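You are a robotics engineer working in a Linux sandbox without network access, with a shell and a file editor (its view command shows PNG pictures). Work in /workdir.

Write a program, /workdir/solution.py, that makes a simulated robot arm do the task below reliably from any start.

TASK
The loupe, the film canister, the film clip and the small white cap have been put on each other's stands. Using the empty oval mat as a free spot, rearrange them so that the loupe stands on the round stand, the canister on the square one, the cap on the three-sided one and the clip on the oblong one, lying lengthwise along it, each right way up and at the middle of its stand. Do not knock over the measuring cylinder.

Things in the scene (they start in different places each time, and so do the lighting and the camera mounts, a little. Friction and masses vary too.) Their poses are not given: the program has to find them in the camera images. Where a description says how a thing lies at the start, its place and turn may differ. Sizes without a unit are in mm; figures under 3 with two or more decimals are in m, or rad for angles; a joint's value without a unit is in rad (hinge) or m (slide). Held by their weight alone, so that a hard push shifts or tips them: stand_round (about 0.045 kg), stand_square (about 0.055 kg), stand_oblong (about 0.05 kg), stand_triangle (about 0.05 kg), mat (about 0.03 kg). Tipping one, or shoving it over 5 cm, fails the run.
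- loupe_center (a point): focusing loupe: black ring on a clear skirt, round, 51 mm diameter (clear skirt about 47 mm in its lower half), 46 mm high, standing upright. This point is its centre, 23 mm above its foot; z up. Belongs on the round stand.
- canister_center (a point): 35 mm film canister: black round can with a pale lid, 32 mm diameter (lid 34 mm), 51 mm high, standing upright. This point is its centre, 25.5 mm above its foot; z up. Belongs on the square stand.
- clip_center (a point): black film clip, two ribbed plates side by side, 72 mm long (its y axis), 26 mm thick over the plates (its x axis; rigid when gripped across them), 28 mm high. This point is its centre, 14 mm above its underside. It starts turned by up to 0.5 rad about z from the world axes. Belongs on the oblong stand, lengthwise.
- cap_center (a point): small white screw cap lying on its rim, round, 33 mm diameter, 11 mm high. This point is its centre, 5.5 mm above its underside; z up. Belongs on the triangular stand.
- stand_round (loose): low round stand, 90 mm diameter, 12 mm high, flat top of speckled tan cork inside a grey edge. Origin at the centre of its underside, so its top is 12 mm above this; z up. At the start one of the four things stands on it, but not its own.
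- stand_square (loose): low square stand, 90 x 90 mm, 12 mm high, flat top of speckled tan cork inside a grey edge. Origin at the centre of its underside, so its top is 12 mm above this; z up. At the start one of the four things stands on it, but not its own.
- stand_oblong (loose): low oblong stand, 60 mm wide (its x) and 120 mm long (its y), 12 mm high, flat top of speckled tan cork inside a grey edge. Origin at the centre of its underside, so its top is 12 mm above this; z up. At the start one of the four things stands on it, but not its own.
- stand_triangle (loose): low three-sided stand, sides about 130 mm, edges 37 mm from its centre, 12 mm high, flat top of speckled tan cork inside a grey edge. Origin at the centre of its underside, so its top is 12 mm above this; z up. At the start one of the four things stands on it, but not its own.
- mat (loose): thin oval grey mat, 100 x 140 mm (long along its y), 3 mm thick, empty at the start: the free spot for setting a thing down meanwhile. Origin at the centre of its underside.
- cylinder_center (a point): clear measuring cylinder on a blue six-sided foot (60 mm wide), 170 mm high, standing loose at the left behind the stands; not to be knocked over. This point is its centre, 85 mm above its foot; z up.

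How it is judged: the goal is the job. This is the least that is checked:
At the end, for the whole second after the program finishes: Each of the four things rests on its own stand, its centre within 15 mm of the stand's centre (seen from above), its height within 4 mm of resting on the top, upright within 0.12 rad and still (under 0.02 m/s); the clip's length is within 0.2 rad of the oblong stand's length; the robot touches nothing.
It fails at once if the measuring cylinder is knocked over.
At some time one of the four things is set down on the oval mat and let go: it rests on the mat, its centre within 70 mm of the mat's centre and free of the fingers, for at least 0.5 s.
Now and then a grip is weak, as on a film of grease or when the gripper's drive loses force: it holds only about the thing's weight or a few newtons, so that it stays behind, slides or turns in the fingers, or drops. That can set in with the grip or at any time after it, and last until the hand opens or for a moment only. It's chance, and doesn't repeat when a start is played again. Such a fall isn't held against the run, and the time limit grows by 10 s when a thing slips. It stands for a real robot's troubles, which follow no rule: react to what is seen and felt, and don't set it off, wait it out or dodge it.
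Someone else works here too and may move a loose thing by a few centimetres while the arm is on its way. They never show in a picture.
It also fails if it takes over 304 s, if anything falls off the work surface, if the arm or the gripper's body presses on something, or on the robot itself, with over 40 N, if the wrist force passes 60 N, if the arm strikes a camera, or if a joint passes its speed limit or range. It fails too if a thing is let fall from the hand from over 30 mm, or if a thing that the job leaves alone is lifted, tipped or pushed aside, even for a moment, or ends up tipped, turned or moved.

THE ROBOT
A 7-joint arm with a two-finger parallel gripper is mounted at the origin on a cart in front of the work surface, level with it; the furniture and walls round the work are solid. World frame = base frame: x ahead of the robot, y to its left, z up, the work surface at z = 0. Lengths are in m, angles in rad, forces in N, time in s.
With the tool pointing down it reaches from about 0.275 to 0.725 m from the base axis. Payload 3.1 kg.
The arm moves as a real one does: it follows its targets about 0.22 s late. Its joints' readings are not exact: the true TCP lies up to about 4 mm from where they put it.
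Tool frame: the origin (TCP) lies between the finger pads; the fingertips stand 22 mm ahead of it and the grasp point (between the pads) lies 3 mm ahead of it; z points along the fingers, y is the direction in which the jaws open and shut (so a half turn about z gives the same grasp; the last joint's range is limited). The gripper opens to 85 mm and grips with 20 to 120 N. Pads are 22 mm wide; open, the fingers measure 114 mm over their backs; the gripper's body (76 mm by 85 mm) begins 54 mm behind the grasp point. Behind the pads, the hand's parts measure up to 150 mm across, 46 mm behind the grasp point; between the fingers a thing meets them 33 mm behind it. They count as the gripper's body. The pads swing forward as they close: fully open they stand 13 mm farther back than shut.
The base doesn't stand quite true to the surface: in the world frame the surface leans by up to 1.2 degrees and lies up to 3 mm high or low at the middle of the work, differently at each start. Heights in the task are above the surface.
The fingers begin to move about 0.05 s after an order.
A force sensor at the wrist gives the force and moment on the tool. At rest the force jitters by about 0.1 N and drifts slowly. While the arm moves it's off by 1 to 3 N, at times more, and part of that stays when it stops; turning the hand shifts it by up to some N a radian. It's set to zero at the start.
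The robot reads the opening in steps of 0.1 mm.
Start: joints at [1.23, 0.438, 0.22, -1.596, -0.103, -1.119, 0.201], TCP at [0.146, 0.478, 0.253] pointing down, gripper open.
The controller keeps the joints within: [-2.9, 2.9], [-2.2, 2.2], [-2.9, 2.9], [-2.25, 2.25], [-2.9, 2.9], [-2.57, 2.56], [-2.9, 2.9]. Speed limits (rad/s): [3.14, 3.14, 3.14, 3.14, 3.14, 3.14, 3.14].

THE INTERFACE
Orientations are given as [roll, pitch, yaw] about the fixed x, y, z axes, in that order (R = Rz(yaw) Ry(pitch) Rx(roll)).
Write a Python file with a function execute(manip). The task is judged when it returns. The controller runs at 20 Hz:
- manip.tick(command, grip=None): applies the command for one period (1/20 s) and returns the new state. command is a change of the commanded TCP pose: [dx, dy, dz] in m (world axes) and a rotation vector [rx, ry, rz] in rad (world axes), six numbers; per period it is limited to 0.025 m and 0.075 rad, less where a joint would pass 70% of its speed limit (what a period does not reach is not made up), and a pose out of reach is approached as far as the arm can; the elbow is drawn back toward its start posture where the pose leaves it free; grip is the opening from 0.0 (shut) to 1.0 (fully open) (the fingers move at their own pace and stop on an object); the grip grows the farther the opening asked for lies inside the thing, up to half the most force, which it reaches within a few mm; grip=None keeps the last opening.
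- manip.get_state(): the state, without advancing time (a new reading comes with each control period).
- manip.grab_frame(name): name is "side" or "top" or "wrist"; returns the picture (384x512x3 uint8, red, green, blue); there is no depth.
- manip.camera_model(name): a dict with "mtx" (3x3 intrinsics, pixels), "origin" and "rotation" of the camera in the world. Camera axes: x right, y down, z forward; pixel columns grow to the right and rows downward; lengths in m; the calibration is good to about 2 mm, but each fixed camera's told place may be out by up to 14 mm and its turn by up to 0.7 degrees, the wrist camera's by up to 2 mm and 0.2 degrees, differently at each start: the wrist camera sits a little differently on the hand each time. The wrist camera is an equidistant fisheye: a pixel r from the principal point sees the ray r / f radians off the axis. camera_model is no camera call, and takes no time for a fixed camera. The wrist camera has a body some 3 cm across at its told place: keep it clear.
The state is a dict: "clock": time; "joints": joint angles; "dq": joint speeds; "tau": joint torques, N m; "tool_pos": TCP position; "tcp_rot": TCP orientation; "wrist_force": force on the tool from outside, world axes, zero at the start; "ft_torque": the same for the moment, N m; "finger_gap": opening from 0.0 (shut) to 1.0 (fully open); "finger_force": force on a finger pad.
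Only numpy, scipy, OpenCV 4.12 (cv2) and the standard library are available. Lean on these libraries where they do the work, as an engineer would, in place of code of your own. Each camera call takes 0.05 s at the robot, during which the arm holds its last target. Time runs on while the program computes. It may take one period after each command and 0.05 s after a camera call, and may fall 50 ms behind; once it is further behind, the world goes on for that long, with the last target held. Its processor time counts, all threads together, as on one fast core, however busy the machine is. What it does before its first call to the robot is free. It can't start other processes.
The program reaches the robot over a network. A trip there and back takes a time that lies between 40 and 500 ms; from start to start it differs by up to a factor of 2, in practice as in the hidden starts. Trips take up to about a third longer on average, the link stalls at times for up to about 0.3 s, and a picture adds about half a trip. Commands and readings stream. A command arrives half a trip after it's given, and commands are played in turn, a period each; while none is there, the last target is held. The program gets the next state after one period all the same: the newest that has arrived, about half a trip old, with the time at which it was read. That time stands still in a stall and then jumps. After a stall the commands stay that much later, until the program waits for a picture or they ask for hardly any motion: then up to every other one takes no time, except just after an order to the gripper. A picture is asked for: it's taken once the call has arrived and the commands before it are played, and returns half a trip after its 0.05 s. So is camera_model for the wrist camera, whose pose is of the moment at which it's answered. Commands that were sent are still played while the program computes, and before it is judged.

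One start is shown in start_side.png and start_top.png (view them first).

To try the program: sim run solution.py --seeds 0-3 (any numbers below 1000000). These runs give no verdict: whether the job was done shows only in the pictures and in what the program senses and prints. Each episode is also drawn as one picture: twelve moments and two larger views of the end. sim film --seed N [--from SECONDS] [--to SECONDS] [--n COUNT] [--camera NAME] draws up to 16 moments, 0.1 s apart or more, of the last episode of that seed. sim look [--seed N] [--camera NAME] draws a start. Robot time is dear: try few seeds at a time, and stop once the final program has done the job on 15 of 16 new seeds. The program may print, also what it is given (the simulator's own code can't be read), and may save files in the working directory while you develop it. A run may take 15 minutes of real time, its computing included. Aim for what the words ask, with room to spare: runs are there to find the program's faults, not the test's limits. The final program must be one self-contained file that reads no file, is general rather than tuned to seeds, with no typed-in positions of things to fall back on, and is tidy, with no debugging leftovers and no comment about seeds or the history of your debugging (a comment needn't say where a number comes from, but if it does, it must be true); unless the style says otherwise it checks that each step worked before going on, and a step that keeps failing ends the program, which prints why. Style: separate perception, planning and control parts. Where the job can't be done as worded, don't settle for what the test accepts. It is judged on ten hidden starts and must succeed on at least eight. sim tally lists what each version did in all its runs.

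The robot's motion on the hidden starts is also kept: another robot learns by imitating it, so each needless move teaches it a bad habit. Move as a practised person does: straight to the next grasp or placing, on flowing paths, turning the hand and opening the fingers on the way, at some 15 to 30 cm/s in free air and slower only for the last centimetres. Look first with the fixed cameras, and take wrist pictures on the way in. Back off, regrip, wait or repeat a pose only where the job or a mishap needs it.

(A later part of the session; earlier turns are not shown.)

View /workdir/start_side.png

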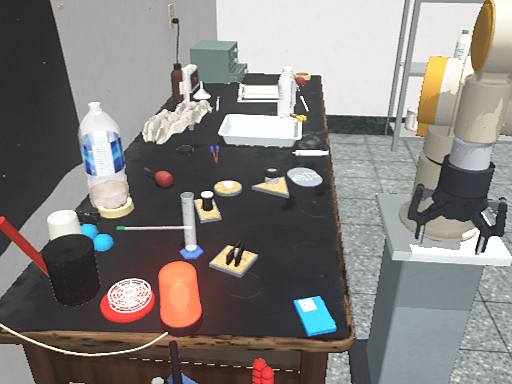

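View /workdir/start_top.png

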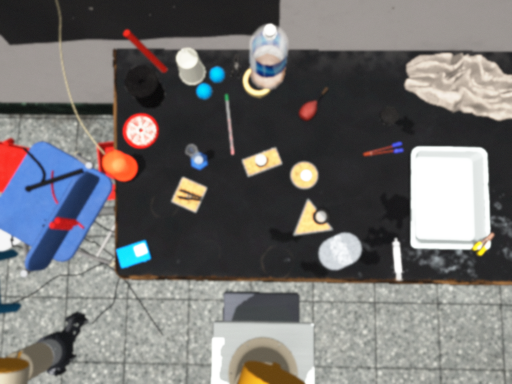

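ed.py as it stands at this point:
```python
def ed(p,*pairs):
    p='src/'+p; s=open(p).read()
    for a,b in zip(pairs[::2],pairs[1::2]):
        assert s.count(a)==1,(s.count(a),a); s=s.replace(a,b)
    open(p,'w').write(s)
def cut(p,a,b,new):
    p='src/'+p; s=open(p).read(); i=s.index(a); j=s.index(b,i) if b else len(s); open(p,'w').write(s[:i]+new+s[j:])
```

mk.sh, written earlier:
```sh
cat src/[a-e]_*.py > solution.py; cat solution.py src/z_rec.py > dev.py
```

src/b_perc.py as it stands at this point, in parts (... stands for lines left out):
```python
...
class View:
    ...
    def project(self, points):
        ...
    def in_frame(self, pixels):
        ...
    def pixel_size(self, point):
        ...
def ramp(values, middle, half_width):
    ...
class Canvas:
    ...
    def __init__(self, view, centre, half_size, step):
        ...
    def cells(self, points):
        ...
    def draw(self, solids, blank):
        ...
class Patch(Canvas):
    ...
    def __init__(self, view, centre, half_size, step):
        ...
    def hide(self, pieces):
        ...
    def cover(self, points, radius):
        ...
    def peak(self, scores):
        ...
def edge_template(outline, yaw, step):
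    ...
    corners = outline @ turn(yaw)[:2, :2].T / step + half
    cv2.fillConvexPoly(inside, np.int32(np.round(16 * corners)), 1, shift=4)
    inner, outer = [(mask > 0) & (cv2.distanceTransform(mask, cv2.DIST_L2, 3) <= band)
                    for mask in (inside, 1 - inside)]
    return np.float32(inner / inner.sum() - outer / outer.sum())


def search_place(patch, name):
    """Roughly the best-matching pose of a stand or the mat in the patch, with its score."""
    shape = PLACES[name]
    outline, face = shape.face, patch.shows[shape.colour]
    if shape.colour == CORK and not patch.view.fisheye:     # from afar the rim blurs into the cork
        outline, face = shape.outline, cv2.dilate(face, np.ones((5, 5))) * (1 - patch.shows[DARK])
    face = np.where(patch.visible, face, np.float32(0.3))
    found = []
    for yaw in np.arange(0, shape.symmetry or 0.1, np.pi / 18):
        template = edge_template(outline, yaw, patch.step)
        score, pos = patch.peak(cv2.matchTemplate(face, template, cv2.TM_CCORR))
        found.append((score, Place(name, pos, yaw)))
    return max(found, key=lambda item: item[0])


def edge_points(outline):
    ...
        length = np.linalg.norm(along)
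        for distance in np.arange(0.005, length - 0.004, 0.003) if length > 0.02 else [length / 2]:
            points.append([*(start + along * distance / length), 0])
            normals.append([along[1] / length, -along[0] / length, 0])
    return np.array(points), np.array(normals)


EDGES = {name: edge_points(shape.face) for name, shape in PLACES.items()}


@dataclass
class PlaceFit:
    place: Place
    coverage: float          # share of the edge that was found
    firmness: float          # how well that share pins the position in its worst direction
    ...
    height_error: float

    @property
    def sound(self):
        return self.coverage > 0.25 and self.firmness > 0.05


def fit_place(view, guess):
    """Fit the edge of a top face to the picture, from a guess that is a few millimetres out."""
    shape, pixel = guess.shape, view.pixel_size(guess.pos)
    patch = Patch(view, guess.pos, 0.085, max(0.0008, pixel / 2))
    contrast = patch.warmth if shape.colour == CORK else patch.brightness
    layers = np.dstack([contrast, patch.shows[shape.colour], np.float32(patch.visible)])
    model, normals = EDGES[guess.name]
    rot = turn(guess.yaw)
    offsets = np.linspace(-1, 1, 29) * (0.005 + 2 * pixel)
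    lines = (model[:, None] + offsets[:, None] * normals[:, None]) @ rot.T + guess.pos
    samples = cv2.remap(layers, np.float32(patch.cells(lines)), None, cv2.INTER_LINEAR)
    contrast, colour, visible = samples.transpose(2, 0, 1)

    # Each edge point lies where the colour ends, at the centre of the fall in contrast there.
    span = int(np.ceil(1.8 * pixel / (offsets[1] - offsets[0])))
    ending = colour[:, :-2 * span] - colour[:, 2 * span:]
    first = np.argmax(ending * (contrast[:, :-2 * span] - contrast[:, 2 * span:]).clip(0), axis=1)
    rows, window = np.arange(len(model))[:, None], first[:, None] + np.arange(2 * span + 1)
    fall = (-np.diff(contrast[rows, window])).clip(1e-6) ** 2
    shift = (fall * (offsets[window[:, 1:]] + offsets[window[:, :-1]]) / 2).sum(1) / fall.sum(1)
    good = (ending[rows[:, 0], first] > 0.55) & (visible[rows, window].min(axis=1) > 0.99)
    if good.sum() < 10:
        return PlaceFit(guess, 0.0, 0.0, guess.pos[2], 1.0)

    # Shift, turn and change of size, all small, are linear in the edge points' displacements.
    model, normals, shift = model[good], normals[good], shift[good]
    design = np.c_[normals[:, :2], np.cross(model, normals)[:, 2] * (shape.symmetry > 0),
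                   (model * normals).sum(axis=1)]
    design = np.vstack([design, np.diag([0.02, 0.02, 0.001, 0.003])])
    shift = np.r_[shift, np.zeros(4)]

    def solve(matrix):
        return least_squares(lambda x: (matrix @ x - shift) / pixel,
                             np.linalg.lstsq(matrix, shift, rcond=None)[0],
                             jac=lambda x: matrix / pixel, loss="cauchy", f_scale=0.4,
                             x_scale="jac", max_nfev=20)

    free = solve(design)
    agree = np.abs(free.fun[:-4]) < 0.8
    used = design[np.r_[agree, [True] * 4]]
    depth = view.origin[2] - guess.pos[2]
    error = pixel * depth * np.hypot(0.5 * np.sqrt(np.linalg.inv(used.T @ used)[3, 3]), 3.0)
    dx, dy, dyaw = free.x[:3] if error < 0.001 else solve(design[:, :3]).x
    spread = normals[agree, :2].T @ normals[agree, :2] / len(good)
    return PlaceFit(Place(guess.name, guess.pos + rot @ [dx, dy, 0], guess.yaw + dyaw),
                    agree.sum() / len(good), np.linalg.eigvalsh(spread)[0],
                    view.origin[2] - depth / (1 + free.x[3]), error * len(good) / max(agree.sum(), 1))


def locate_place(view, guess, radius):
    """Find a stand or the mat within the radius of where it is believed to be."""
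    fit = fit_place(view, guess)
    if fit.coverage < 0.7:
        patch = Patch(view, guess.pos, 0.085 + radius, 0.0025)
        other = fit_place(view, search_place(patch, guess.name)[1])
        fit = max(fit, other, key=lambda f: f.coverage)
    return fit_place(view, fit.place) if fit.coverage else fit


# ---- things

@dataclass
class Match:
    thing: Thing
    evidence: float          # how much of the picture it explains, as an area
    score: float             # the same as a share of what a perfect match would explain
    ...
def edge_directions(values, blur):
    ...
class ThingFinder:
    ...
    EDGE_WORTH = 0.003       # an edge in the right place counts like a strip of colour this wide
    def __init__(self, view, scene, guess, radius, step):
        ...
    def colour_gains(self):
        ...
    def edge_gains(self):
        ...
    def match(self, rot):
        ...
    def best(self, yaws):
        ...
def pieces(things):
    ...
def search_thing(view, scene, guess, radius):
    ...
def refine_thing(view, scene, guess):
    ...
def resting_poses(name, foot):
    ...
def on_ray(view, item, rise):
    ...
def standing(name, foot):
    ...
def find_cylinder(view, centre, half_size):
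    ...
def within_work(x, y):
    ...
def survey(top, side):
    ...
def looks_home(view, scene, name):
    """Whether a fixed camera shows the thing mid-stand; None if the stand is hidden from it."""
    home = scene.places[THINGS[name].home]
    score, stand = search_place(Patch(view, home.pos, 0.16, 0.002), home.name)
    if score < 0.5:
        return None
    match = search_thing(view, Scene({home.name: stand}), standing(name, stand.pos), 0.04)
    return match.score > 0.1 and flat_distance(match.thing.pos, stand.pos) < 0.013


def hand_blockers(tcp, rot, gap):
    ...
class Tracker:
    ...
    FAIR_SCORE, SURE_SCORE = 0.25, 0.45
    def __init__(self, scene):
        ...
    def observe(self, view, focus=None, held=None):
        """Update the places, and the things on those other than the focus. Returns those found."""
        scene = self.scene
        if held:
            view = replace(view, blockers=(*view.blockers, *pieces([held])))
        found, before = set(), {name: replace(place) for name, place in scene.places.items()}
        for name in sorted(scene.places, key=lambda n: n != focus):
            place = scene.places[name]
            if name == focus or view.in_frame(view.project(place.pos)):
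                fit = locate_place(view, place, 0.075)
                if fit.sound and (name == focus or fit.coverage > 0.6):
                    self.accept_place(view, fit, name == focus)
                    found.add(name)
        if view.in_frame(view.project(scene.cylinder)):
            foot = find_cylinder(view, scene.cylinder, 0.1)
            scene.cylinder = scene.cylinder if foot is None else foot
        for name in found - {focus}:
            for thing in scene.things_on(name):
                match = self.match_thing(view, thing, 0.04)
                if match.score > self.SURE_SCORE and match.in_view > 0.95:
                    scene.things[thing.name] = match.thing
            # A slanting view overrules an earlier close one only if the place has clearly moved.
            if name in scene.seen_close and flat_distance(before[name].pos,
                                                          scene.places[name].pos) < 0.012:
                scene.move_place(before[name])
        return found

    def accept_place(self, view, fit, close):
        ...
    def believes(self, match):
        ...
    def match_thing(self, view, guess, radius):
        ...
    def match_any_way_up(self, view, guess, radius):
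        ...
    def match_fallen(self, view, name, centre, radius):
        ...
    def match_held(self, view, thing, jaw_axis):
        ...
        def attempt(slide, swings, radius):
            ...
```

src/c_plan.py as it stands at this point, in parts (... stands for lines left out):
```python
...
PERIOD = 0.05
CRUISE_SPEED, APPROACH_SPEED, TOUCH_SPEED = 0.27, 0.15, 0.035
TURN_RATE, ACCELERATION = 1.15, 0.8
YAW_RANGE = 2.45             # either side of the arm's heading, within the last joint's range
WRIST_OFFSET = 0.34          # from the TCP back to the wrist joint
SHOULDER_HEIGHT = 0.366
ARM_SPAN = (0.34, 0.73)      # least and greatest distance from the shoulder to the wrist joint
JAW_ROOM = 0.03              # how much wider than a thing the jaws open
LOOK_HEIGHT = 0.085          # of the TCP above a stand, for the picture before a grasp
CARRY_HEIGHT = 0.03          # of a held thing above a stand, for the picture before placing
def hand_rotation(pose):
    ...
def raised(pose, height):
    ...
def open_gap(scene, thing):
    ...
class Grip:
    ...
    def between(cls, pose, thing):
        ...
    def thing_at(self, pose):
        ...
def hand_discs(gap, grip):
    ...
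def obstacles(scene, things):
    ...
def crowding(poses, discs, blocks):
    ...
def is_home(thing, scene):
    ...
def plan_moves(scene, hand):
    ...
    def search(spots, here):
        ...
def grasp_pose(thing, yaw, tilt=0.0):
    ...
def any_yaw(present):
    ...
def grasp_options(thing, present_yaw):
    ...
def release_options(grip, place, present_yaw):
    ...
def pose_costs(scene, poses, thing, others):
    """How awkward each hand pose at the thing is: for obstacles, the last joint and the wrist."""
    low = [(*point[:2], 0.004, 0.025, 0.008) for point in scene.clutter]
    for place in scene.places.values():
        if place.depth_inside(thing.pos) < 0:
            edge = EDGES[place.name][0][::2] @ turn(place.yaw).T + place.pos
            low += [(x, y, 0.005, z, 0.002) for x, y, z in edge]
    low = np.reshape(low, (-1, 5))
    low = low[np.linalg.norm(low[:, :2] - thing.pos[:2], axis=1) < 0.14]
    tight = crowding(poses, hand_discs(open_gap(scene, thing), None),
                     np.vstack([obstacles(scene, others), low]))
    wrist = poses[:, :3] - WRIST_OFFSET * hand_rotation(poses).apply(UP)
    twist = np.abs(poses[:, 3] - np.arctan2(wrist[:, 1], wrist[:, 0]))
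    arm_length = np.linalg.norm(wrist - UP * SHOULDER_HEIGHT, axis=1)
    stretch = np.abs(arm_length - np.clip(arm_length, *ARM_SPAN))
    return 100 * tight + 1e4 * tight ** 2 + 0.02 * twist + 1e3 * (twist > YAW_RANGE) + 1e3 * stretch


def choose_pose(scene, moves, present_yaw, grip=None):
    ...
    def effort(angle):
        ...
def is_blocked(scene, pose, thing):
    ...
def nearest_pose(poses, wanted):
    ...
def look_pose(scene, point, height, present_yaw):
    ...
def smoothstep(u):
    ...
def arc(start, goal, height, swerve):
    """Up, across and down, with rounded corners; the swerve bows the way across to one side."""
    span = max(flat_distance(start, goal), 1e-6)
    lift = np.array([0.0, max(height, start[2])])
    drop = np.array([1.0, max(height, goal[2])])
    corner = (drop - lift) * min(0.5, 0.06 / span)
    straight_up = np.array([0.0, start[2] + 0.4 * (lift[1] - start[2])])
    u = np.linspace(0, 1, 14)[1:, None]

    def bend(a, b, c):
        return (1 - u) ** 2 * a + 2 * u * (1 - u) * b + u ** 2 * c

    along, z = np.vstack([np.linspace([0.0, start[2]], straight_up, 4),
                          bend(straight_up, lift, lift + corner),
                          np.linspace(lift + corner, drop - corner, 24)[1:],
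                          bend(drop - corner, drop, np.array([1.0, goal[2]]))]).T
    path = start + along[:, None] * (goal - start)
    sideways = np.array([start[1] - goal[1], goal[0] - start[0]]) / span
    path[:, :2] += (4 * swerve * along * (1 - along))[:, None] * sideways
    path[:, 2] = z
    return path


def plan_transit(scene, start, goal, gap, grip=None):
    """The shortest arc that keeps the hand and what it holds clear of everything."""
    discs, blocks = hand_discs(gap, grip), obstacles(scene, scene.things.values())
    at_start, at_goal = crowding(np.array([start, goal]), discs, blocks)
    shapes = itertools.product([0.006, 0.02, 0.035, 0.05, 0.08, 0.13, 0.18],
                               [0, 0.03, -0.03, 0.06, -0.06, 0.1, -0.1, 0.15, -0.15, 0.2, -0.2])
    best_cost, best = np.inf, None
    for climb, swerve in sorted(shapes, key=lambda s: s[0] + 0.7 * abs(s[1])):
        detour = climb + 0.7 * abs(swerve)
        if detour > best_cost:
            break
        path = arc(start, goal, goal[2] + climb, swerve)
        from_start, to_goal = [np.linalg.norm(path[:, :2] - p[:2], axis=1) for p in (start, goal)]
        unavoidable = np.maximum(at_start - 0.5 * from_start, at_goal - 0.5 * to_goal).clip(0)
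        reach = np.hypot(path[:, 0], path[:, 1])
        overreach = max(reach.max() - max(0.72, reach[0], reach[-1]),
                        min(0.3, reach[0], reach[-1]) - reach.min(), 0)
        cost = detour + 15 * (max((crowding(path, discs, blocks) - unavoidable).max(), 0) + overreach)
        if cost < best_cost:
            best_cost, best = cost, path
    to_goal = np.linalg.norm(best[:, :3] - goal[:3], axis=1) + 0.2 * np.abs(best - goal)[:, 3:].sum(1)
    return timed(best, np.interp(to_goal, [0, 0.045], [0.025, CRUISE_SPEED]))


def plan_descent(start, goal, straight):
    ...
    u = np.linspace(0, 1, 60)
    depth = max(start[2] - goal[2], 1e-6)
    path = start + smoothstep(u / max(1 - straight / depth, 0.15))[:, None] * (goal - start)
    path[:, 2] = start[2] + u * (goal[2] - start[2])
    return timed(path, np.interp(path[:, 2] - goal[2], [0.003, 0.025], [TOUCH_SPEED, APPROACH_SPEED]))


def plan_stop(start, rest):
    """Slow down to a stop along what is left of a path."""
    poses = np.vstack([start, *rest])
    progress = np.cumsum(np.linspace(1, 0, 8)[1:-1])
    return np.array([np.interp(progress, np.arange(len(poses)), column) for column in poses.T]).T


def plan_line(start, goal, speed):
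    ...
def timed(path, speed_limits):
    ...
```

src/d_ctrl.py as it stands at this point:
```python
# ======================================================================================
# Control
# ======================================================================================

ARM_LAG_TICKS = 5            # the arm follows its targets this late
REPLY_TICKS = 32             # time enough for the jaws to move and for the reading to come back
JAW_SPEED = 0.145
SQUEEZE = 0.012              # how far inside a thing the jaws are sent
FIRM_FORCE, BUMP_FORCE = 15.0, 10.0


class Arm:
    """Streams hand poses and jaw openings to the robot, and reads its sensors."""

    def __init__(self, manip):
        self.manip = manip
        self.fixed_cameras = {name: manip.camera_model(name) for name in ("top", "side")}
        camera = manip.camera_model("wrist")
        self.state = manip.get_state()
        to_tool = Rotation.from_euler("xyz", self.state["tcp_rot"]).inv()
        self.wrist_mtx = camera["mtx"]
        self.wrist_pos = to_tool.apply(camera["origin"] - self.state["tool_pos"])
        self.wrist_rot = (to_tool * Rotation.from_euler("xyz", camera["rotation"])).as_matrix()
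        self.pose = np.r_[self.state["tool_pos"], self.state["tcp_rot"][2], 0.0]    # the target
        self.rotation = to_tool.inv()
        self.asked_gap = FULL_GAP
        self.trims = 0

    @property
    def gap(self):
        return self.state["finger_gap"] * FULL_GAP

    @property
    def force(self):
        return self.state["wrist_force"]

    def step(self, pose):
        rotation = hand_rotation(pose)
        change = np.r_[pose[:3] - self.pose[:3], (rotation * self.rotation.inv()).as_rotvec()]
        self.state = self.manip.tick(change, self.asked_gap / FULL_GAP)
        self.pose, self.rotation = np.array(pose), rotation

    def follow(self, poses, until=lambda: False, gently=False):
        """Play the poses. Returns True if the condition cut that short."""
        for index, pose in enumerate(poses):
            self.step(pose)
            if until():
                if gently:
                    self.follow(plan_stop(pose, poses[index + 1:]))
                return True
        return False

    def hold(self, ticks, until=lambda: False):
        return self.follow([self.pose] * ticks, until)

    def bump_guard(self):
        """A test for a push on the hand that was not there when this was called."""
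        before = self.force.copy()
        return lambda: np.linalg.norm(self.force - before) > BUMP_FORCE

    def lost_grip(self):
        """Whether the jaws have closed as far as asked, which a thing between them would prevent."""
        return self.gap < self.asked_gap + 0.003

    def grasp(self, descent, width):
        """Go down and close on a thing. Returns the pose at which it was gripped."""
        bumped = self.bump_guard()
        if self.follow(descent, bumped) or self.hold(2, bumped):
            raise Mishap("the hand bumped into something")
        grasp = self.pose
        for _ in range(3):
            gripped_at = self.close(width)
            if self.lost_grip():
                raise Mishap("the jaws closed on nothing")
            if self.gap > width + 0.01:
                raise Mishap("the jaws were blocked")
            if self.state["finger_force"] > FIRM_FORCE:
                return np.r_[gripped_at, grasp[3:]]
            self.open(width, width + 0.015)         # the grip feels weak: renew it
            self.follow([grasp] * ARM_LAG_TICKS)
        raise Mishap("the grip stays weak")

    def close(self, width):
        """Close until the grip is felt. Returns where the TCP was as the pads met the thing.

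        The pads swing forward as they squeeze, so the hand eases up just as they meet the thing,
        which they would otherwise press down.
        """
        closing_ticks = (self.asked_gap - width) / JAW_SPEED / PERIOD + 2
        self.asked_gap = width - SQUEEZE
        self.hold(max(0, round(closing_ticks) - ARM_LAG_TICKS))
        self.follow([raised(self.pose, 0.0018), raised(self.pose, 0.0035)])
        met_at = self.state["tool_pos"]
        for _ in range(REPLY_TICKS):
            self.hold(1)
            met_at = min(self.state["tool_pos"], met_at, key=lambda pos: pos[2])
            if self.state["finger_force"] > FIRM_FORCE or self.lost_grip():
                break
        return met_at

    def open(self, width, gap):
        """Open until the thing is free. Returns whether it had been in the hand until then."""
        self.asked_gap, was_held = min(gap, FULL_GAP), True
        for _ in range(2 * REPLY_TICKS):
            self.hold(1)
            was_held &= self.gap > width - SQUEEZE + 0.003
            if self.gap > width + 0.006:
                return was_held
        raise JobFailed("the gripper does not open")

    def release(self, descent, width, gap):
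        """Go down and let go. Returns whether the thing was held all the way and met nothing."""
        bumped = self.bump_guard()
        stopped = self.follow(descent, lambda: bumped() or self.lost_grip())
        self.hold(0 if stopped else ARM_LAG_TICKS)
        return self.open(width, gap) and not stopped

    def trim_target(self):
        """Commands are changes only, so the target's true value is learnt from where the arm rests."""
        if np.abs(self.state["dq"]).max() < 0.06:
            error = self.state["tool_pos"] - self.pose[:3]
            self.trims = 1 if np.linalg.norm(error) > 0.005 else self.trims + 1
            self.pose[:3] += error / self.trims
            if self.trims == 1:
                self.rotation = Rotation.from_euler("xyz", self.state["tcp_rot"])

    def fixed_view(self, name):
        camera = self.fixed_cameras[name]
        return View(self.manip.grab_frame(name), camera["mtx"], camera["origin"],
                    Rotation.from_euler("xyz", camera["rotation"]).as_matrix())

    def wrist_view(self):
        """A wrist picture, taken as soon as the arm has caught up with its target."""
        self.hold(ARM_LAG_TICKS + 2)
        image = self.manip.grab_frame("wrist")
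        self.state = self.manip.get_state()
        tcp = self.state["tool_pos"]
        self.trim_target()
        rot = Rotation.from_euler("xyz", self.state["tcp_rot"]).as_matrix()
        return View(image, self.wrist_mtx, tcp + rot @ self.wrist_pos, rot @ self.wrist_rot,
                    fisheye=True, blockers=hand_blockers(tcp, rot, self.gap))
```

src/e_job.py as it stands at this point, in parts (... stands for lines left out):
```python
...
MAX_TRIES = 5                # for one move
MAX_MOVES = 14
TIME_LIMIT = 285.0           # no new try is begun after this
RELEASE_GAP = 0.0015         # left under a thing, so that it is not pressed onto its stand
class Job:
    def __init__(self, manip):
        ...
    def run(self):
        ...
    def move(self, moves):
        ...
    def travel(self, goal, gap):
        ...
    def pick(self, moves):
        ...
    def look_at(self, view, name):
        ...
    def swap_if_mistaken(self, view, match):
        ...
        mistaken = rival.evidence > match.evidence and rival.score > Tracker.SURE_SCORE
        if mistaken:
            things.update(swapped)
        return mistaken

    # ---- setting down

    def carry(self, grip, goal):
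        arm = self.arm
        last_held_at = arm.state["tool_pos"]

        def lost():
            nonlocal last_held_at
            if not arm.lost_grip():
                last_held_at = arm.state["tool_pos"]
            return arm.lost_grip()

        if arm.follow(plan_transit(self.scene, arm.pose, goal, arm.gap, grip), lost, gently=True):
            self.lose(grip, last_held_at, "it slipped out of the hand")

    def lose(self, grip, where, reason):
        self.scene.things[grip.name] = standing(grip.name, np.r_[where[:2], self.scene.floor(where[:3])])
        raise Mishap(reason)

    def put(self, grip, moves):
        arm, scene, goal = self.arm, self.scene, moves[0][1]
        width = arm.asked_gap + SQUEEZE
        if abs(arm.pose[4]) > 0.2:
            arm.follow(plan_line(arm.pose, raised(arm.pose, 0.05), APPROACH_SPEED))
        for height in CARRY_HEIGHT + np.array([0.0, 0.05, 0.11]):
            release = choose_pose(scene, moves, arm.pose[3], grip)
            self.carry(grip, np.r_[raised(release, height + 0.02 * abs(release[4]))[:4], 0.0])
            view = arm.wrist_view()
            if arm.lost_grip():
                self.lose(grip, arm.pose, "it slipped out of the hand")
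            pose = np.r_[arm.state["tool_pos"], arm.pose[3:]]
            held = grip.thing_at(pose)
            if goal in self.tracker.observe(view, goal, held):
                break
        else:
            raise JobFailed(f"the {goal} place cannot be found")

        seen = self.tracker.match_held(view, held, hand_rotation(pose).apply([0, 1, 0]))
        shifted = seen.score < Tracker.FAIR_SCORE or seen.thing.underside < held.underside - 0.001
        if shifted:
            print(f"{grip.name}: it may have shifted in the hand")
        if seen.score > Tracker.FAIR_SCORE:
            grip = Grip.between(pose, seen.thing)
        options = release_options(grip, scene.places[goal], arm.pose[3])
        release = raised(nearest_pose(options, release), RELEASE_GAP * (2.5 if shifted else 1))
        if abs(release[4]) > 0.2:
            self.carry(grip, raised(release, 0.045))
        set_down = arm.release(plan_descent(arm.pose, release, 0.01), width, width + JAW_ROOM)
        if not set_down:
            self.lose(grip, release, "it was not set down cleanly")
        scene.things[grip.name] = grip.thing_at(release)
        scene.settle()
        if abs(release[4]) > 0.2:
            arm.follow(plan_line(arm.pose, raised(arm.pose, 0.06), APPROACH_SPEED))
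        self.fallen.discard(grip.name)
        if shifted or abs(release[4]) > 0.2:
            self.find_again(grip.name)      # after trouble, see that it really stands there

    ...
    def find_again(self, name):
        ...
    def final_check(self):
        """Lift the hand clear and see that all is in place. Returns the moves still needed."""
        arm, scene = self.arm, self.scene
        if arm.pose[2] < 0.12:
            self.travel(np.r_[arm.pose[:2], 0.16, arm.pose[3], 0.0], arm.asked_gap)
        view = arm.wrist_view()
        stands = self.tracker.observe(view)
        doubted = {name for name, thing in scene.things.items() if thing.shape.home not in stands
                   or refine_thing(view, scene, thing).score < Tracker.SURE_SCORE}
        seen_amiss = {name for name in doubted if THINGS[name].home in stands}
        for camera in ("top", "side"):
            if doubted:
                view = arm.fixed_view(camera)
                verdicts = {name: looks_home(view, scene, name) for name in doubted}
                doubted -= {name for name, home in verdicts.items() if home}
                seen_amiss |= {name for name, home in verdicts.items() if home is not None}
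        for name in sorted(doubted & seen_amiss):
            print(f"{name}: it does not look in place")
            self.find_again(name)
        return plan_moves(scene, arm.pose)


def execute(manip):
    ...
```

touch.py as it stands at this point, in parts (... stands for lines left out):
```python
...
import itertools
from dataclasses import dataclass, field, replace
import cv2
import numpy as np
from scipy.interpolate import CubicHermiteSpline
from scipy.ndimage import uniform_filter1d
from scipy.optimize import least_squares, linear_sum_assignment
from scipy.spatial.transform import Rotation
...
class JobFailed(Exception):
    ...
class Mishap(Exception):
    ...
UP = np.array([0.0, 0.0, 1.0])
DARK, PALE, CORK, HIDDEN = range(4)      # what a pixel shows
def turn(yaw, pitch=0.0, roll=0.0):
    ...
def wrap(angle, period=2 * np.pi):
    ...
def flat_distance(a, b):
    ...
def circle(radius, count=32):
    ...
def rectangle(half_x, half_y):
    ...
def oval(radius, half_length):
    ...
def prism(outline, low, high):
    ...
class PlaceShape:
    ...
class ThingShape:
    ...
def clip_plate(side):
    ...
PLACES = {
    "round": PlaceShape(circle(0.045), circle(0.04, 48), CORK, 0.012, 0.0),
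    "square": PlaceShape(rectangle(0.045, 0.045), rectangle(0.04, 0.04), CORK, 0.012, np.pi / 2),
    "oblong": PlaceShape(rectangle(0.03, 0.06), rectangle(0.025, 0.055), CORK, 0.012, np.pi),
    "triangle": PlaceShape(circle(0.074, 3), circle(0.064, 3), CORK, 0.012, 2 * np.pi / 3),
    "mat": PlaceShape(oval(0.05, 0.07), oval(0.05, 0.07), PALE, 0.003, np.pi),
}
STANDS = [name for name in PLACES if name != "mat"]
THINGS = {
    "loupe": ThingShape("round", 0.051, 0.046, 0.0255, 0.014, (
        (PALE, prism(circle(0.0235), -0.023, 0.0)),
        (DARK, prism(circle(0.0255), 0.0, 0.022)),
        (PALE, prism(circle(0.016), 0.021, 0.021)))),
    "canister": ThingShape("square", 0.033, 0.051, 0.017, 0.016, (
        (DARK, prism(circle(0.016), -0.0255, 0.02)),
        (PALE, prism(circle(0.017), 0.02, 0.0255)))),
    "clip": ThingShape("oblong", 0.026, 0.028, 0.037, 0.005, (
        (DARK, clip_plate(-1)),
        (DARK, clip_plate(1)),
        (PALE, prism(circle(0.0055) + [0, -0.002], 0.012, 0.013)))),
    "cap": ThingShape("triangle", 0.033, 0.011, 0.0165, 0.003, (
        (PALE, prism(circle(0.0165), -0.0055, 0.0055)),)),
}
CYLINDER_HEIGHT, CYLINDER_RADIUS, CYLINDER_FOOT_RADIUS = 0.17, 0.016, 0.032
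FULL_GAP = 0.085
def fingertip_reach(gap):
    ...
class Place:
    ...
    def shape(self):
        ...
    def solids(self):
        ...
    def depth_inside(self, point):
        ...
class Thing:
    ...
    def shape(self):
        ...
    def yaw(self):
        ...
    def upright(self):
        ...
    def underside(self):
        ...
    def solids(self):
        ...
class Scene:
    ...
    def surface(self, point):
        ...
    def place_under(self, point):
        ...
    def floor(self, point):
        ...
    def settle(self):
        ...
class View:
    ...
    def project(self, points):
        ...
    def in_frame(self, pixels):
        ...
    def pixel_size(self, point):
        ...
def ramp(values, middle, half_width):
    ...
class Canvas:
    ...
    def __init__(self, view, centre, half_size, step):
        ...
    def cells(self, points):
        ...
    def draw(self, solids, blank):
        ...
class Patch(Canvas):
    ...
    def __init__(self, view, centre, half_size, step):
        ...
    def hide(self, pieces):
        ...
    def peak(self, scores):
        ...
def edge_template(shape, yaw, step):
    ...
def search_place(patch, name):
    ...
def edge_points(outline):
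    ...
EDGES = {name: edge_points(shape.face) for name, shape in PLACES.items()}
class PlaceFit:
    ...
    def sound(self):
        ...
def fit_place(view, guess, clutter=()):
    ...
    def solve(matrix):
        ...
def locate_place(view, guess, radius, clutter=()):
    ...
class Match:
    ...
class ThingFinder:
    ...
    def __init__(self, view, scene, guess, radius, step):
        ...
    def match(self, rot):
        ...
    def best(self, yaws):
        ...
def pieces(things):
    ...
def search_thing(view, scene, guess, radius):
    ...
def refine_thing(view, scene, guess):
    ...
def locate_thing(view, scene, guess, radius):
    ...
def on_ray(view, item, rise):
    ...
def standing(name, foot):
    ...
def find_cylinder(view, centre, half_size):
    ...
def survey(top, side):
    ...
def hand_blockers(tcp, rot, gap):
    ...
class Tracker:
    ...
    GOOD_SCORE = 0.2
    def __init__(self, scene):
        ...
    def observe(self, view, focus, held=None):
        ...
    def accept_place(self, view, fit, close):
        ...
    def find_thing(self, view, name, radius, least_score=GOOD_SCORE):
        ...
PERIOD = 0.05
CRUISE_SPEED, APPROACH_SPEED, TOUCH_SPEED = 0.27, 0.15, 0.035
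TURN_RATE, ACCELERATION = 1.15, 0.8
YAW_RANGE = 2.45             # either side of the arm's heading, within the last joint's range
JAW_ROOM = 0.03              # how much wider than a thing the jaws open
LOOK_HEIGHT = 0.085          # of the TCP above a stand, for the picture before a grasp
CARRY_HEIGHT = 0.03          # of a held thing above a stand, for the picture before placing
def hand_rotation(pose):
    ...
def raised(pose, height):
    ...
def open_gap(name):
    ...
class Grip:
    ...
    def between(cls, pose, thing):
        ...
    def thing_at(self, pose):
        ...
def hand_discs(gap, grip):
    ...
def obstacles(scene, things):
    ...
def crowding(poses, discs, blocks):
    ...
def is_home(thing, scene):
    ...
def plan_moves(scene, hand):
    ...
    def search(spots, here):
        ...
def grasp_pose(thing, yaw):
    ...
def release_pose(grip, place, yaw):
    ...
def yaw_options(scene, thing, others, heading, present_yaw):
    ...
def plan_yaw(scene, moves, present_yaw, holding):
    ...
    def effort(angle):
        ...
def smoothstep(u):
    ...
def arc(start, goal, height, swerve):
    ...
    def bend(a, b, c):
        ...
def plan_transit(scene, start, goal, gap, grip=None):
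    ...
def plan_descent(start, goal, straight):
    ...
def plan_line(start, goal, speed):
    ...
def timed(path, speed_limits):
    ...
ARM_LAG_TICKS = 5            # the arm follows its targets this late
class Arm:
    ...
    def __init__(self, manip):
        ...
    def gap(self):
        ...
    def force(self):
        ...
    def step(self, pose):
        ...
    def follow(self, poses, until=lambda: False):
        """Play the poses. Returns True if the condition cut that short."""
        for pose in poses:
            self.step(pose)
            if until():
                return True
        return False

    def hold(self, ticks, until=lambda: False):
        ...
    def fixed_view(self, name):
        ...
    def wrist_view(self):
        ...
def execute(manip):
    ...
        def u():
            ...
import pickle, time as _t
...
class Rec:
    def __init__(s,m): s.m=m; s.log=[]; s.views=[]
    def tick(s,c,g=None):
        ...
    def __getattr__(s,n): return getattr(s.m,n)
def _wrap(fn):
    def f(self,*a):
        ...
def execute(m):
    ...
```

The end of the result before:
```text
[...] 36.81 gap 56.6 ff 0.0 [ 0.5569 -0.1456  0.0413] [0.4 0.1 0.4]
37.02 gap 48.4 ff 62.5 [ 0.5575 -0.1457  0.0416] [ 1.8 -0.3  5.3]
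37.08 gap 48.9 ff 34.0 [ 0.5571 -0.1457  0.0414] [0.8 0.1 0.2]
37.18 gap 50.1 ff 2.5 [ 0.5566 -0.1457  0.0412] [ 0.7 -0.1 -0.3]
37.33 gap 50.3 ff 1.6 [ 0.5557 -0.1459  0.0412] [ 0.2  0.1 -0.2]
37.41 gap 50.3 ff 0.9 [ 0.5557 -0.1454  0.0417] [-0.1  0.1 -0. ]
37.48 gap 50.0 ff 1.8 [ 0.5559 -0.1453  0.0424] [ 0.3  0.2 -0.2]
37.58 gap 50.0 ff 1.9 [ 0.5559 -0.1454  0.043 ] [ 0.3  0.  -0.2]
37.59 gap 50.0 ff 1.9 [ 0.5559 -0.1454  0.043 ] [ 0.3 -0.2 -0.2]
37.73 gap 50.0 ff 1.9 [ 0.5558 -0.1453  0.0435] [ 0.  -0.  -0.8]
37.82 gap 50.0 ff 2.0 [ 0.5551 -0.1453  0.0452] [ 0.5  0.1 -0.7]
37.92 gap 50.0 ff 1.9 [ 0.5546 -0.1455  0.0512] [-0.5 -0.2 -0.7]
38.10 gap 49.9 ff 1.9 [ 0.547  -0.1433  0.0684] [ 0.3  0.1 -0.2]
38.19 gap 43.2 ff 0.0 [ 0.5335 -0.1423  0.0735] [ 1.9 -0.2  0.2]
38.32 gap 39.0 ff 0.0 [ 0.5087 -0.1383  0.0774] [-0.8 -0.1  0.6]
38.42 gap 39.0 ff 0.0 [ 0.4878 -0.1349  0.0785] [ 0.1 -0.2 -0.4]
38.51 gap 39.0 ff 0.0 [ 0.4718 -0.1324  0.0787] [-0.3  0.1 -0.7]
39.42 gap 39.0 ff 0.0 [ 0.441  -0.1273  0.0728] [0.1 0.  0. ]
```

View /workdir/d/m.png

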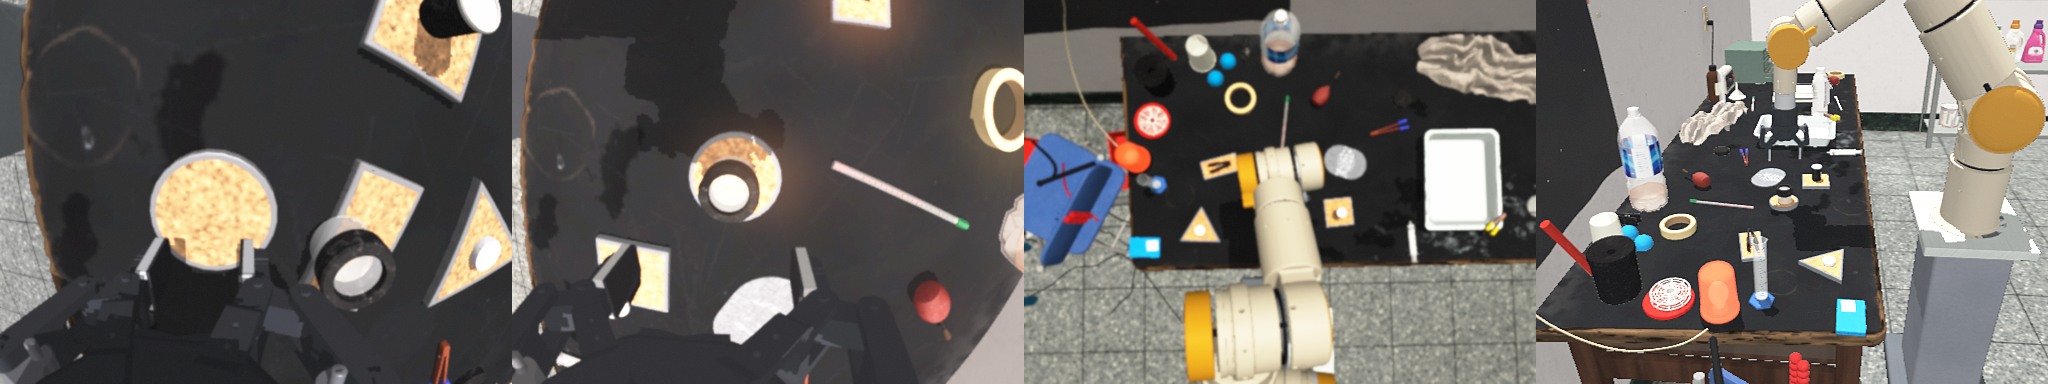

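```bash
cd /workdir; python3 - <<'E'
from ed import *
ed('b_perc.py','def search_place(patch, name):','def search_place(patch, name, by_rim=False):',
'''    if shape.colour == CORK and not patch.view.fisheye:     # from afar the rim blurs into the cork
''','''    if by_rim:
        outline, face = shape.outline, patch.light
    elif shape.colour == CORK and not patch.view.fisheye:   # from afar the rim blurs into the cork
''','''EDGES = {name: edge_points(shape.face) for name, shape in PLACES.items()}
''','''FACE_EDGES = {name: edge_points(shape.face) for name, shape in PLACES.items()}
RIM_EDGES = {name: edge_points(shape.outline) for name, shape in PLACES.items()}
''','''def fit_place(view, guess):
    """Fit the edge of a top face to the picture, from a guess that is a few millimetres out."""''','''def fit_place(view, guess, by_rim):
    """Fit the edge of the top face, or the outer rim, from a guess a few millimetres out."""''',
'''    contrast = patch.warmth if shape.colour == CORK else patch.brightness
    layers = np.dstack([contrast, patch.shows[shape.colour], np.float32(patch.visible)])
    model, normals = EDGES[guess.name]
''','''    contrast = patch.warmth if shape.colour == CORK and not by_rim else patch.brightness
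    colour = patch.light if by_rim else patch.shows[shape.colour]
    layers = np.dstack([contrast, colour, np.float32(patch.visible)])
    model, normals = (RIM_EDGES if by_rim else FACE_EDGES)[guess.name]
''','''    dx, dy, dyaw = free.x''','''    error += 0.01 * by_rim      # the side walls add to the rim's apparent size
    dx, dy, dyaw = free.x''')
cut('b_perc.py','def locate_place','# ---- things','''def locate_place(view, guess, radius, by_rim=False):
    """Find a stand or the mat within the radius of where it is believed to be."""
    fit = fit_place(view, guess, by_rim)
    if fit.coverage < 0.7:
        _, rough = search_place(Patch(view, guess.pos, 0.085 + radius, 0.0025), guess.name, by_rim)
        fit = max(fit, fit_place(view, rough, by_rim), key=lambda f: f.coverage + f.firmness)
    return fit_place(view, fit.place, by_rim) if fit.coverage else fit


''')
ed('b_perc.py','''                if fit.sound and (name''','''                if name == focus and not fit.sound:     # strong light can wash the cork out
                    fit = locate_place(view, place, 0.075, by_rim=True)
                if fit.sound and (name''','''    match = search_thing(view, Scene({home.name: stand}), standing(name, stand.pos), 0.04)
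    return match.score > 0.1 and flat_distance(match.thing.pos, stand.pos) < 0.013
''','''    middle, anywhere = [search_thing(view, Scene({home.name: stand}), standing(name, stand.pos), radius)
                        for radius in (0.008, 0.04)]
    return middle.score > 0.1 and middle.evidence > 0.8 * anywhere.evidence
''')
ed('c_plan.py','edge = EDGES[','edge = RIM_EDGES[','(x, y, 0.005, z, 0.002)','(x, y, 0.0, z, 0.002)','start[2] + 0.4 *','start[2] + 0.55 *',
'''    return timed(best, np.interp(to_goal, [0, 0.045], [0.025, CRUISE_SPEED]))''','''    from_start = np.linalg.norm(best - start, axis=1)
    return timed(best, np.minimum(np.interp(to_goal, [0, 0.04], [0.03, CRUISE_SPEED]),
                                  np.interp(from_start, [0, 0.025], [0.05, CRUISE_SPEED])))''')
cut('d_ctrl.py','    def grasp(self','    def close(','''    def weak_grip(self):
        return self.state["finger_force"] < FIRM_FORCE

    def grasp(self, descent, width):
        """Go down and close on a thing. Returns the pose in which it was gripped."""
        bumped = self.bump_guard()
        if self.follow(descent, bumped) or self.hold(2, bumped):
            raise Mishap("the hand bumped into something")
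        self.grasp_pose = self.pose
        gripped_at = self.close(width)
        if self.weak_grip() and not self.lost_grip():
            gripped_at = self.regrip(width)
        if self.lost_grip():
            raise Mishap("the jaws closed on nothing")
        if self.gap > width + 0.01:
            raise Mishap("the jaws were blocked")
        return np.r_[gripped_at, self.pose[3:]]

    def regrip(self, width):
        """Renew a weak grip on a thing that has hardly left its support."""
        self.follow(plan_line(self.pose, raised(self.grasp_pose, 0.001), APPROACH_SPEED))
        self.hold(ARM_LAG_TICKS)
        self.open(width, width + 0.015)
        return self.close(width)

''')
ed('d_ctrl.py','''        self.pose, self.rotation = np.array(pose), rotation
''','''        self.pose, self.rotation = np.array(pose), rotation
        if self.state["finger_force"] > 0.2 or self.gap > self.asked_gap + SQUEEZE - 0.005:
            self.last_held_at = self.state["tool_pos"]
''','''        self.trims = 0
''','''        self.trims = 0
        self.grasp_pose = self.last_held_at = None
''','self.state["finger_force"] > FIRM_FORCE or self.lost_grip()','not self.weak_grip() or self.lost_grip()')
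cut('e_job.py','    def carry(','    def put(','''    def carry(self, grip, goal):
        """Move the held thing. A grip that fades as the lift begins is renewed on the spot."""
        arm, shape = self.arm, THINGS[grip.name]

        def fades_early():
            lift = np.linalg.norm(arm.pose[:3] - arm.grasp_pose[:3])
            return arm.weak_grip() and lift < min(shape.height - shape.tip_height - 0.003, 0.022)

        for may_regrip in (True, True, False):
            path = plan_transit(self.scene, arm.pose, goal, arm.gap, grip)
            for index, pose in enumerate(path):
                arm.step(pose)
                if arm.lost_grip():
                    arm.follow(plan_stop(path[index:]))
                    self.lose(grip, "it slipped out of the hand")
                if may_regrip and fades_early():
                    print(f"{grip.name}: the grip feels weak")
                    arm.regrip(arm.asked_gap + SQUEEZE)
                    break
            else:
                return

    def lose(self, grip, reason):
        """Expect the thing below where it was last felt, and give up this try."""
        thing = grip.thing_at(np.r_[self.arm.last_held_at, self.arm.pose[3:]])
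        self.scene.things[grip.name] = replace(thing, rot=turn(thing.yaw))
        self.scene.settle()
        raise Mishap(reason)

''')
ed('e_job.py','self.lose(grip, arm.pose, ','self.lose(grip, ','self.lose(grip, release, ','self.lose(grip, ','''        stands = self.tracker.observe(view)
''','''        below = scene.place_under(arm.pose[:3])
        stands = self.tracker.observe(view, below and below.name)
''')
ed('d_ctrl.py',', gently=False','','''                if gently:
                    self.follow(plan_stop(pose, poses[index + 1:]))
''','','for index, pose in enumerate(poses):','for pose in poses:')
ed('c_plan.py','def plan_stop(start, rest):','def plan_stop(poses):','''    poses = np.vstack([start, *rest])
''','')
exec(open('tl.py').read())
for f in ('4313203','3881023','4284358'):
    r,S=load(f); sc=S[-1][1]
    for v in r['views'][-2:]:
        v=View(**v[0])
        if not v.fisheye: print({n:looks_home(v,sc,n) for n in THINGS})
    for v in r['views'][:2]: print('start',{n:looks_home(View(**v[0]),sc,n) for n in THINGS})
E
sh mk.sh; sim run dev.py --seeds 5-9
```

```text
{'loupe': None, 'canister': np.False_, 'clip': True, 'cap': True}
{'loupe': True, 'canister': True, 'clip': True, 'cap': True}
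start {'loupe': np.False_, 'canister': np.False_, 'clip': np.False_, 'cap': np.False_}
start {'loupe': np.False_, 'canister': np.False_, 'clip': True, 'cap': np.False_}
{'loupe': None, 'canister': True, 'clip': None, 'cap': True}
{'loupe': True, 'canister': True, 'clip': True, 'cap': True}
start {'loupe': np.False_, 'canister': True, 'clip': True, 'cap': np.False_}
start {'loupe': np.False_, 'canister': np.False_, 'clip': True, 'cap': np.False_}
{'loupe': True, 'canister': True, 'clip': None, 'cap': True}
start {'loupe': np.False_, 'canister': np.False_, 'clip': True, 'cap': True}
start {'loupe': None, 'canister': np.False_, 'clip': None, 'cap': np.False_}
seed 5: ran (69.4 s, 1.75 s of it while the program computed)
  peaks (forces smoothed over 0.04 s; joint_speed as a share of its limit): {'wrist_N': 11.43, 'joint_speed': 0.25}
  printed:
    d/run_3897440.pkl
    6.2 pick clip yaw 1.31 sc 0.66 vis 1.00 up 1 d [-1.2 -5.1 -1.5] lv -1.5
         held sc 0.41 up 1.00 d [1. 1. 0.] lv -5.3
    17.2 pick canister yaw 1.41 sc 0.77 vis 1.00 up 1 d [-2.4  5.2  1.1] lv 0.2
         held sc 0.85 up 1.00 d [ 0. -2.  0.] lv -1.8
    26.6 pick clip yaw 1.41 sc 0.57 vis 1.00 up 1 d [ 0.7 -0.8 -1. ] lv -7.0
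         held sc 0.53 up 1.00 d [1. 1. 0.] lv 0.6
    37.2 pick loupe yaw 1.35 sc 0.71 vis 1.00 up 1 d [ 0.4 -0.5 -0.8] lv -1.8
         held sc 0.63 up 1.00 d [ 1. -1.  0.] lv -5.5
    47.1 pick cap yaw 1.35 sc 0.74 vis 1.00 up 1 d [ 3.6  3.3 -1.2] lv -5.4
         held sc 0.76 up 1.00 d [ 0. -1.  0.] lv -1.1
    57.1 pick loupe yaw 1.35 sc 0.54 vis 1.00 up 1 d [ 0.1 -0.7 -0.8] lv -8.3
         held sc 0.59 up 1.00 d [1. 1. 0.] lv -4.7
         release ok 1 grip 14.5 N press 0.9
         looks clip top True
         looks cap top None
         looks cap side None
    final {'canister': 0.0, 'clip': 1.1, 'cap': 0.0, 'loupe': 0.0} clip 0.00
    Done: each thing is on its own stand.
seed 6: ran (69.53 s, 1.18 s of it while the program computed)
  peaks (forces smoothed over 0.04 s; joint_speed as a share of its limit): {'wrist_N': 13.5, 'joint_speed': 0.3}
  printed:
    d/run_4136232.pkl
    6.9 pick loupe yaw 1.27 sc 0.60 vis 1.00 up 1 d [-1.1  3.1 -1.1] lv -1.1
         held sc 0.68 up 1.00 d [1. 1. 0.] lv 6.2
    17.1 pick clip yaw 1.57 sc 0.61 vis 1.00 up 1 d [ 3.3  3.3 -2.1] lv -2.4
         held sc 0.62 up 1.00 d [0. 1. 0.] lv -0.8
    27.1 pick loupe yaw 1.85 sc 0.83 vis 1.00 up 1 d [-0.3  1.2 -0.1] lv 5.7
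         held sc 0.62 up 1.00 d [1. 0. 0.] lv -1.6
         release ok 1 grip 61.9 N press 14.4
    36.8 pick canister yaw 1.85 sc 0.77 vis 1.00 up 1 d [  8.4   0.1 -10.2] lv 2.0
         held sc 0.54 up 1.00 d [-1.  0.  0.] lv 5.2
         release ok 1 grip 3.0 N press 0.5
    47.1 pick cap yaw 1.85 sc 0.74 vis 1.00 up 1 d [ 3.8  1.9 -0.6] lv 2.6
         held sc 0.71 up 1.00 d [1. 2. 0.] lv 0.9
    58.0 pick canister yaw 1.85 sc 0.34 vis 1.00 up 1 d [ 6.4  9.5 -0.1] lv 5.2
         held sc 0.77 up 1.00 d [ 1. -2.  0.] lv 1.7
         release ok 1 grip 17.5 N press 1.2
         looks loupe top True
         looks cap top True
    final {'clip': 1.6, 'loupe': 6.0, 'cap': 0.0, 'canister': 0.0} clip -0.00
    Done: each thing is on its own stand.
seed 7: ran (57.92 s, 1.27 s of it while the program computed)
  peaks (forces smoothed over 0.04 s; joint_speed as a share of its limit): {'wrist_N': 10.45, 'joint_speed': 0.35}
  printed:
    d/run_3948448.pkl
    5.2 pick clip yaw 0.79 sc 0.68 vis 1.00 up 1 d [-4.1 -0.8  3. ] lv 3.0
         held sc 0.55 up 1.00 d [-1.  0.  0.] lv -1.0
    14.0 pick loupe yaw 0.75 sc 0.77 vis 1.00 up 1 d [-0.4  3.4  1.3] lv 1.9
         held sc 0.70 up 1.00 d [0. 0. 0.] lv 2.4
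    22.8 pick clip yaw 0.75 sc 0.68 vis 1.00 up 1 d [0.2 0.6 0.1] lv -0.6
         held sc 0.58 up 1.00 d [0. 1. 0.] lv 2.6
    31.4 pick canister yaw 1.39 sc 0.81 vis 1.00 up 1 d [ 1.1  1.6 -1. ] lv -1.7
         held sc 0.81 up 1.00 d [-1.  1.  0.] lv -0.6
    39.7 pick cap yaw 1.39 sc 0.78 vis 1.00 up 1 d [ 0.5 -0.2 -2. ] lv -4.4
         held sc 0.73 up 1.00 d [0. 1. 0.] lv -1.8
    47.8 pick canister yaw 1.39 sc 0.80 vis 1.00 up 1 d [-2.6  0.3  0. ] lv -0.8
         held sc 0.82 up 1.00 d [-1.  0.  0.] lv -4.3
         looks loupe top True
         looks clip top True
    final {'loupe': 0.0, 'clip': 0.0, 'cap': 0.0, 'canister': 0.0} clip 0.00
    Done: each thing is on its own stand.
seed 8: ran (58.53 s, 1.46 s of it while the program computed)
  peaks (forces smoothed over 0.04 s; joint_speed as a share of its limit): {'wrist_N': 11.87, 'joint_speed': 0.32}
  printed:
    d/run_3976989.pkl
    6.7 pick clip yaw -1.83 sc 0.77 vis 1.00 up 1 d [-4.1  5.4 -1.3] lv -1.3
         held sc 0.61 up 1.00 d [1. 1. 0.] lv -0.6
    14.9 pick canister yaw -1.75 sc 0.78 vis 1.00 up 1 d [ 0.5  5.2 -2.3] lv -3.3
         held sc 0.81 up 1.00 d [ 0. -1.  0.] lv -0.7
    22.9 pick clip yaw -1.75 sc 0.70 vis 1.00 up 1 d [ 1.6 -1.4 -0.3] lv -1.3
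         held sc 0.66 up 1.00 d [0. 0. 0.] lv -3.2
    31.8 pick loupe yaw -1.77 sc 0.76 vis 1.00 up 1 d [ 1.1  2.4 -0. ] lv -0.3
         held sc 0.69 up 1.00 d [1. 0. 0.] lv -0.9
    40.1 pick cap yaw -1.77 sc 0.62 vis 1.00 up 1 d [ 2.8  0.7 -1.5] lv -2.3
         held sc 0.69 up 1.00 d [0. 1. 0.] lv -0.7
    48.1 pick loupe yaw -1.77 sc 0.84 vis 1.00 up 1 d [0.7 0.8 0.1] lv -0.8
         held sc 0.60 up 1.00 d [0. 0. 0.] lv -2.5
         looks canister top True
         looks clip top True
    final {'canister': 0.0, 'clip': 0.0, 'cap': 1.6, 'loupe': 0.0} clip -0.00
    Done: each thing is on its own stand.
seed 9: ran (195.57 s, 88.12 s of it while the program computed)
  peaks (forces smoothed over 0.04 s; joint_speed as a share of its limit): {'wrist_N': 10.7, 'joint_speed': 0.35}
  printed:
    d/run_4108204.pkl
    5.1 pick clip yaw 1.83 sc 0.43 vis 1.00 up 1 d [-13.7  -7.7  -1.2] lv -1.3
         held sc 0.30 up 1.00 d [0. 0. 0.] lv -2.4
    15.4 pick loupe yaw 1.70 sc 0.37 vis 1.00 up 1 d [ 3.9  5.  -3.5] lv -5.3
         held sc 0.50 up 1.00 d [ 2. -1.  0.] lv -0.8
    24.4 pick cap yaw 1.70 sc 0.70 vis 1.00 up 1 d [0.5 0.6 0.8] lv -0.6
         held sc 0.70 up 1.00 d [1. 1. 0.] lv -5.7
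    34.1 pick canister yaw 1.70 sc 0.68 vis 1.00 up 1 d [ 1.3 -0.6 -0.4] lv -0.8
         held sc 0.70 up 1.00 d [0. 1. 0.] lv -0.4
    43.0 pick clip yaw 1.70 sc 0.19 vis 1.00 up 1 d [ 0.5  1.1 -0.2] lv -2.8
    clip: it is not where it was
         FALLEN (np.float64(0.38), np.True_, array([ 0.788 , -0.0065,  0.0098])) [ 0.7073 -0.1251  0.0144]
         FALLEN (np.float64(0.37), np.True_, array([ 0.7895, -0.0047,  0.0098])) [ 0.7073 -0.1251  0.0144]
         FALLEN (np.float64(0.44), np.False_, array([0.6885, 0.2421, 0.0078])) [0.4177 0.2533 0.0109]
         FALLEN (np.float64(0.5), np.True_, array([ 0.7058, -0.1256,  0.0144])) [ 0.5072 -0.204   0.0113]
    73.9 pick clip yaw 1.73 sc 0.11 vis 1.00 up 1 d [1.7 3.2 0.1] lv -2.4
    clip: it is not where it was
         FALLEN (np.float64(0.38), np.True_, array([ 0.7886, -0.0051,  0.0099])) [ 0.7059 -0.1239  0.0144]
         FALLEN (np.float64(0.39), np.True_, array([ 0.7601, -0.0051,  0.01  ])) [ 0.7059 -0.1239  0.0144]
         FALLEN (np.float64(0.46), np.False_, array([0.691 , 0.2412, 0.0078])) [0.4177 0.2533 0.0108]
    95.9 pick clip yaw 1.30 sc 0.19 vis 1.00 up 0 d [-23.1  17.7   0.3] lv -2.4
    clip: it is not where it was
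         FALLEN (np.float64(0.16), np.False_, array([0.7457, 0.3366, 0.0073])) [0.691  0.2412 0.0078]
         FALLEN (np.float64(0.27), np.True_, array([0.4668, 0.4902, 0.0117])) [0.691  0.2412 0.0078]
         FALLEN (np.float64(0.44), np.False_, array([0.7108, 0.2353, 0.0076])) [0.4177 0.2533 0.0108]
         FALLEN (np.float64(0.37), np.True_, array([ 0.7632, -0.007 ,  0.01  ])) [ 0.7066 -0.1206  0.0004]
         FALLEN (np.float64(0.55), np.True_, array([ 0.7056, -0.1259,  0.0144])) [ 0.5072 -0.204   0.0113]
    133.6 pick clip yaw 1.69 sc 0.11 vis 1.00 up 1 d [2.4 3.3 0. ] lv -2.6
    clip: it is not where it was
         FALLEN (np.float64(0.37), np.True_, array([ 0.789 , -0.0068,  0.0098])) [ 0.7056 -0.1258  0.0144]
         FALLEN (np.float64(0.37), np.True_, array([ 0.7918, -0.005 ,  0.0098])) [ 0.7056 -0.1258  0.0144]
         FALLEN (np.float64(0.43), np.False_, array([0.688 , 0.2421, 0.0078])) [0.4177 0.2533 0.0108]
         FALLEN (np.float64(0.51), np.True_, array([ 0.7057, -0.1256,  0.0144])) [ 0.5072 -0.204   0.0113]
    165.1 pick clip yaw 1.73 sc 0.19 vis 1.00 up 1 d [1.5 3.5 0. ] lv -2.5
    clip: it is not where it was
         FALLEN (np.float64(0.38), np.True_, array([ 0.7884, -0.0063,  0.0099])) [ 0.7056 -0.1257  0.0144]
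         FALLEN (np.float64(0.38), np.True_, array([ 0.7911, -0.0048,  0.0098])) [ 0.7056 -0.1257  0.0144]
         FALLEN (np.float64(0.44), np.False_, array([0.7017, 0.2379, 0.0076])) [0.4177 0.2533 0.0108]
         FALLEN (np.float64(0.44), np.True_, array([ 0.7058, -0.1252,  0.0144])) [ 0.5072 -0.204   0.0113]
    Stopped: the clip could not be moved to the oblong place in 5 tries.
seed 5 drawn, picture: /workdir/pics/film_24_5.png
seed 6 drawn, picture: /workdir/pics/film_24_6.png
seed 7 drawn, picture: /workdir/pics/film_24_7.png
seed 8 drawn, picture: /workdir/pics/film_24_8.png
seed 9 drawn, picture: /workdir/pics/film_24_9.png
5 run
```

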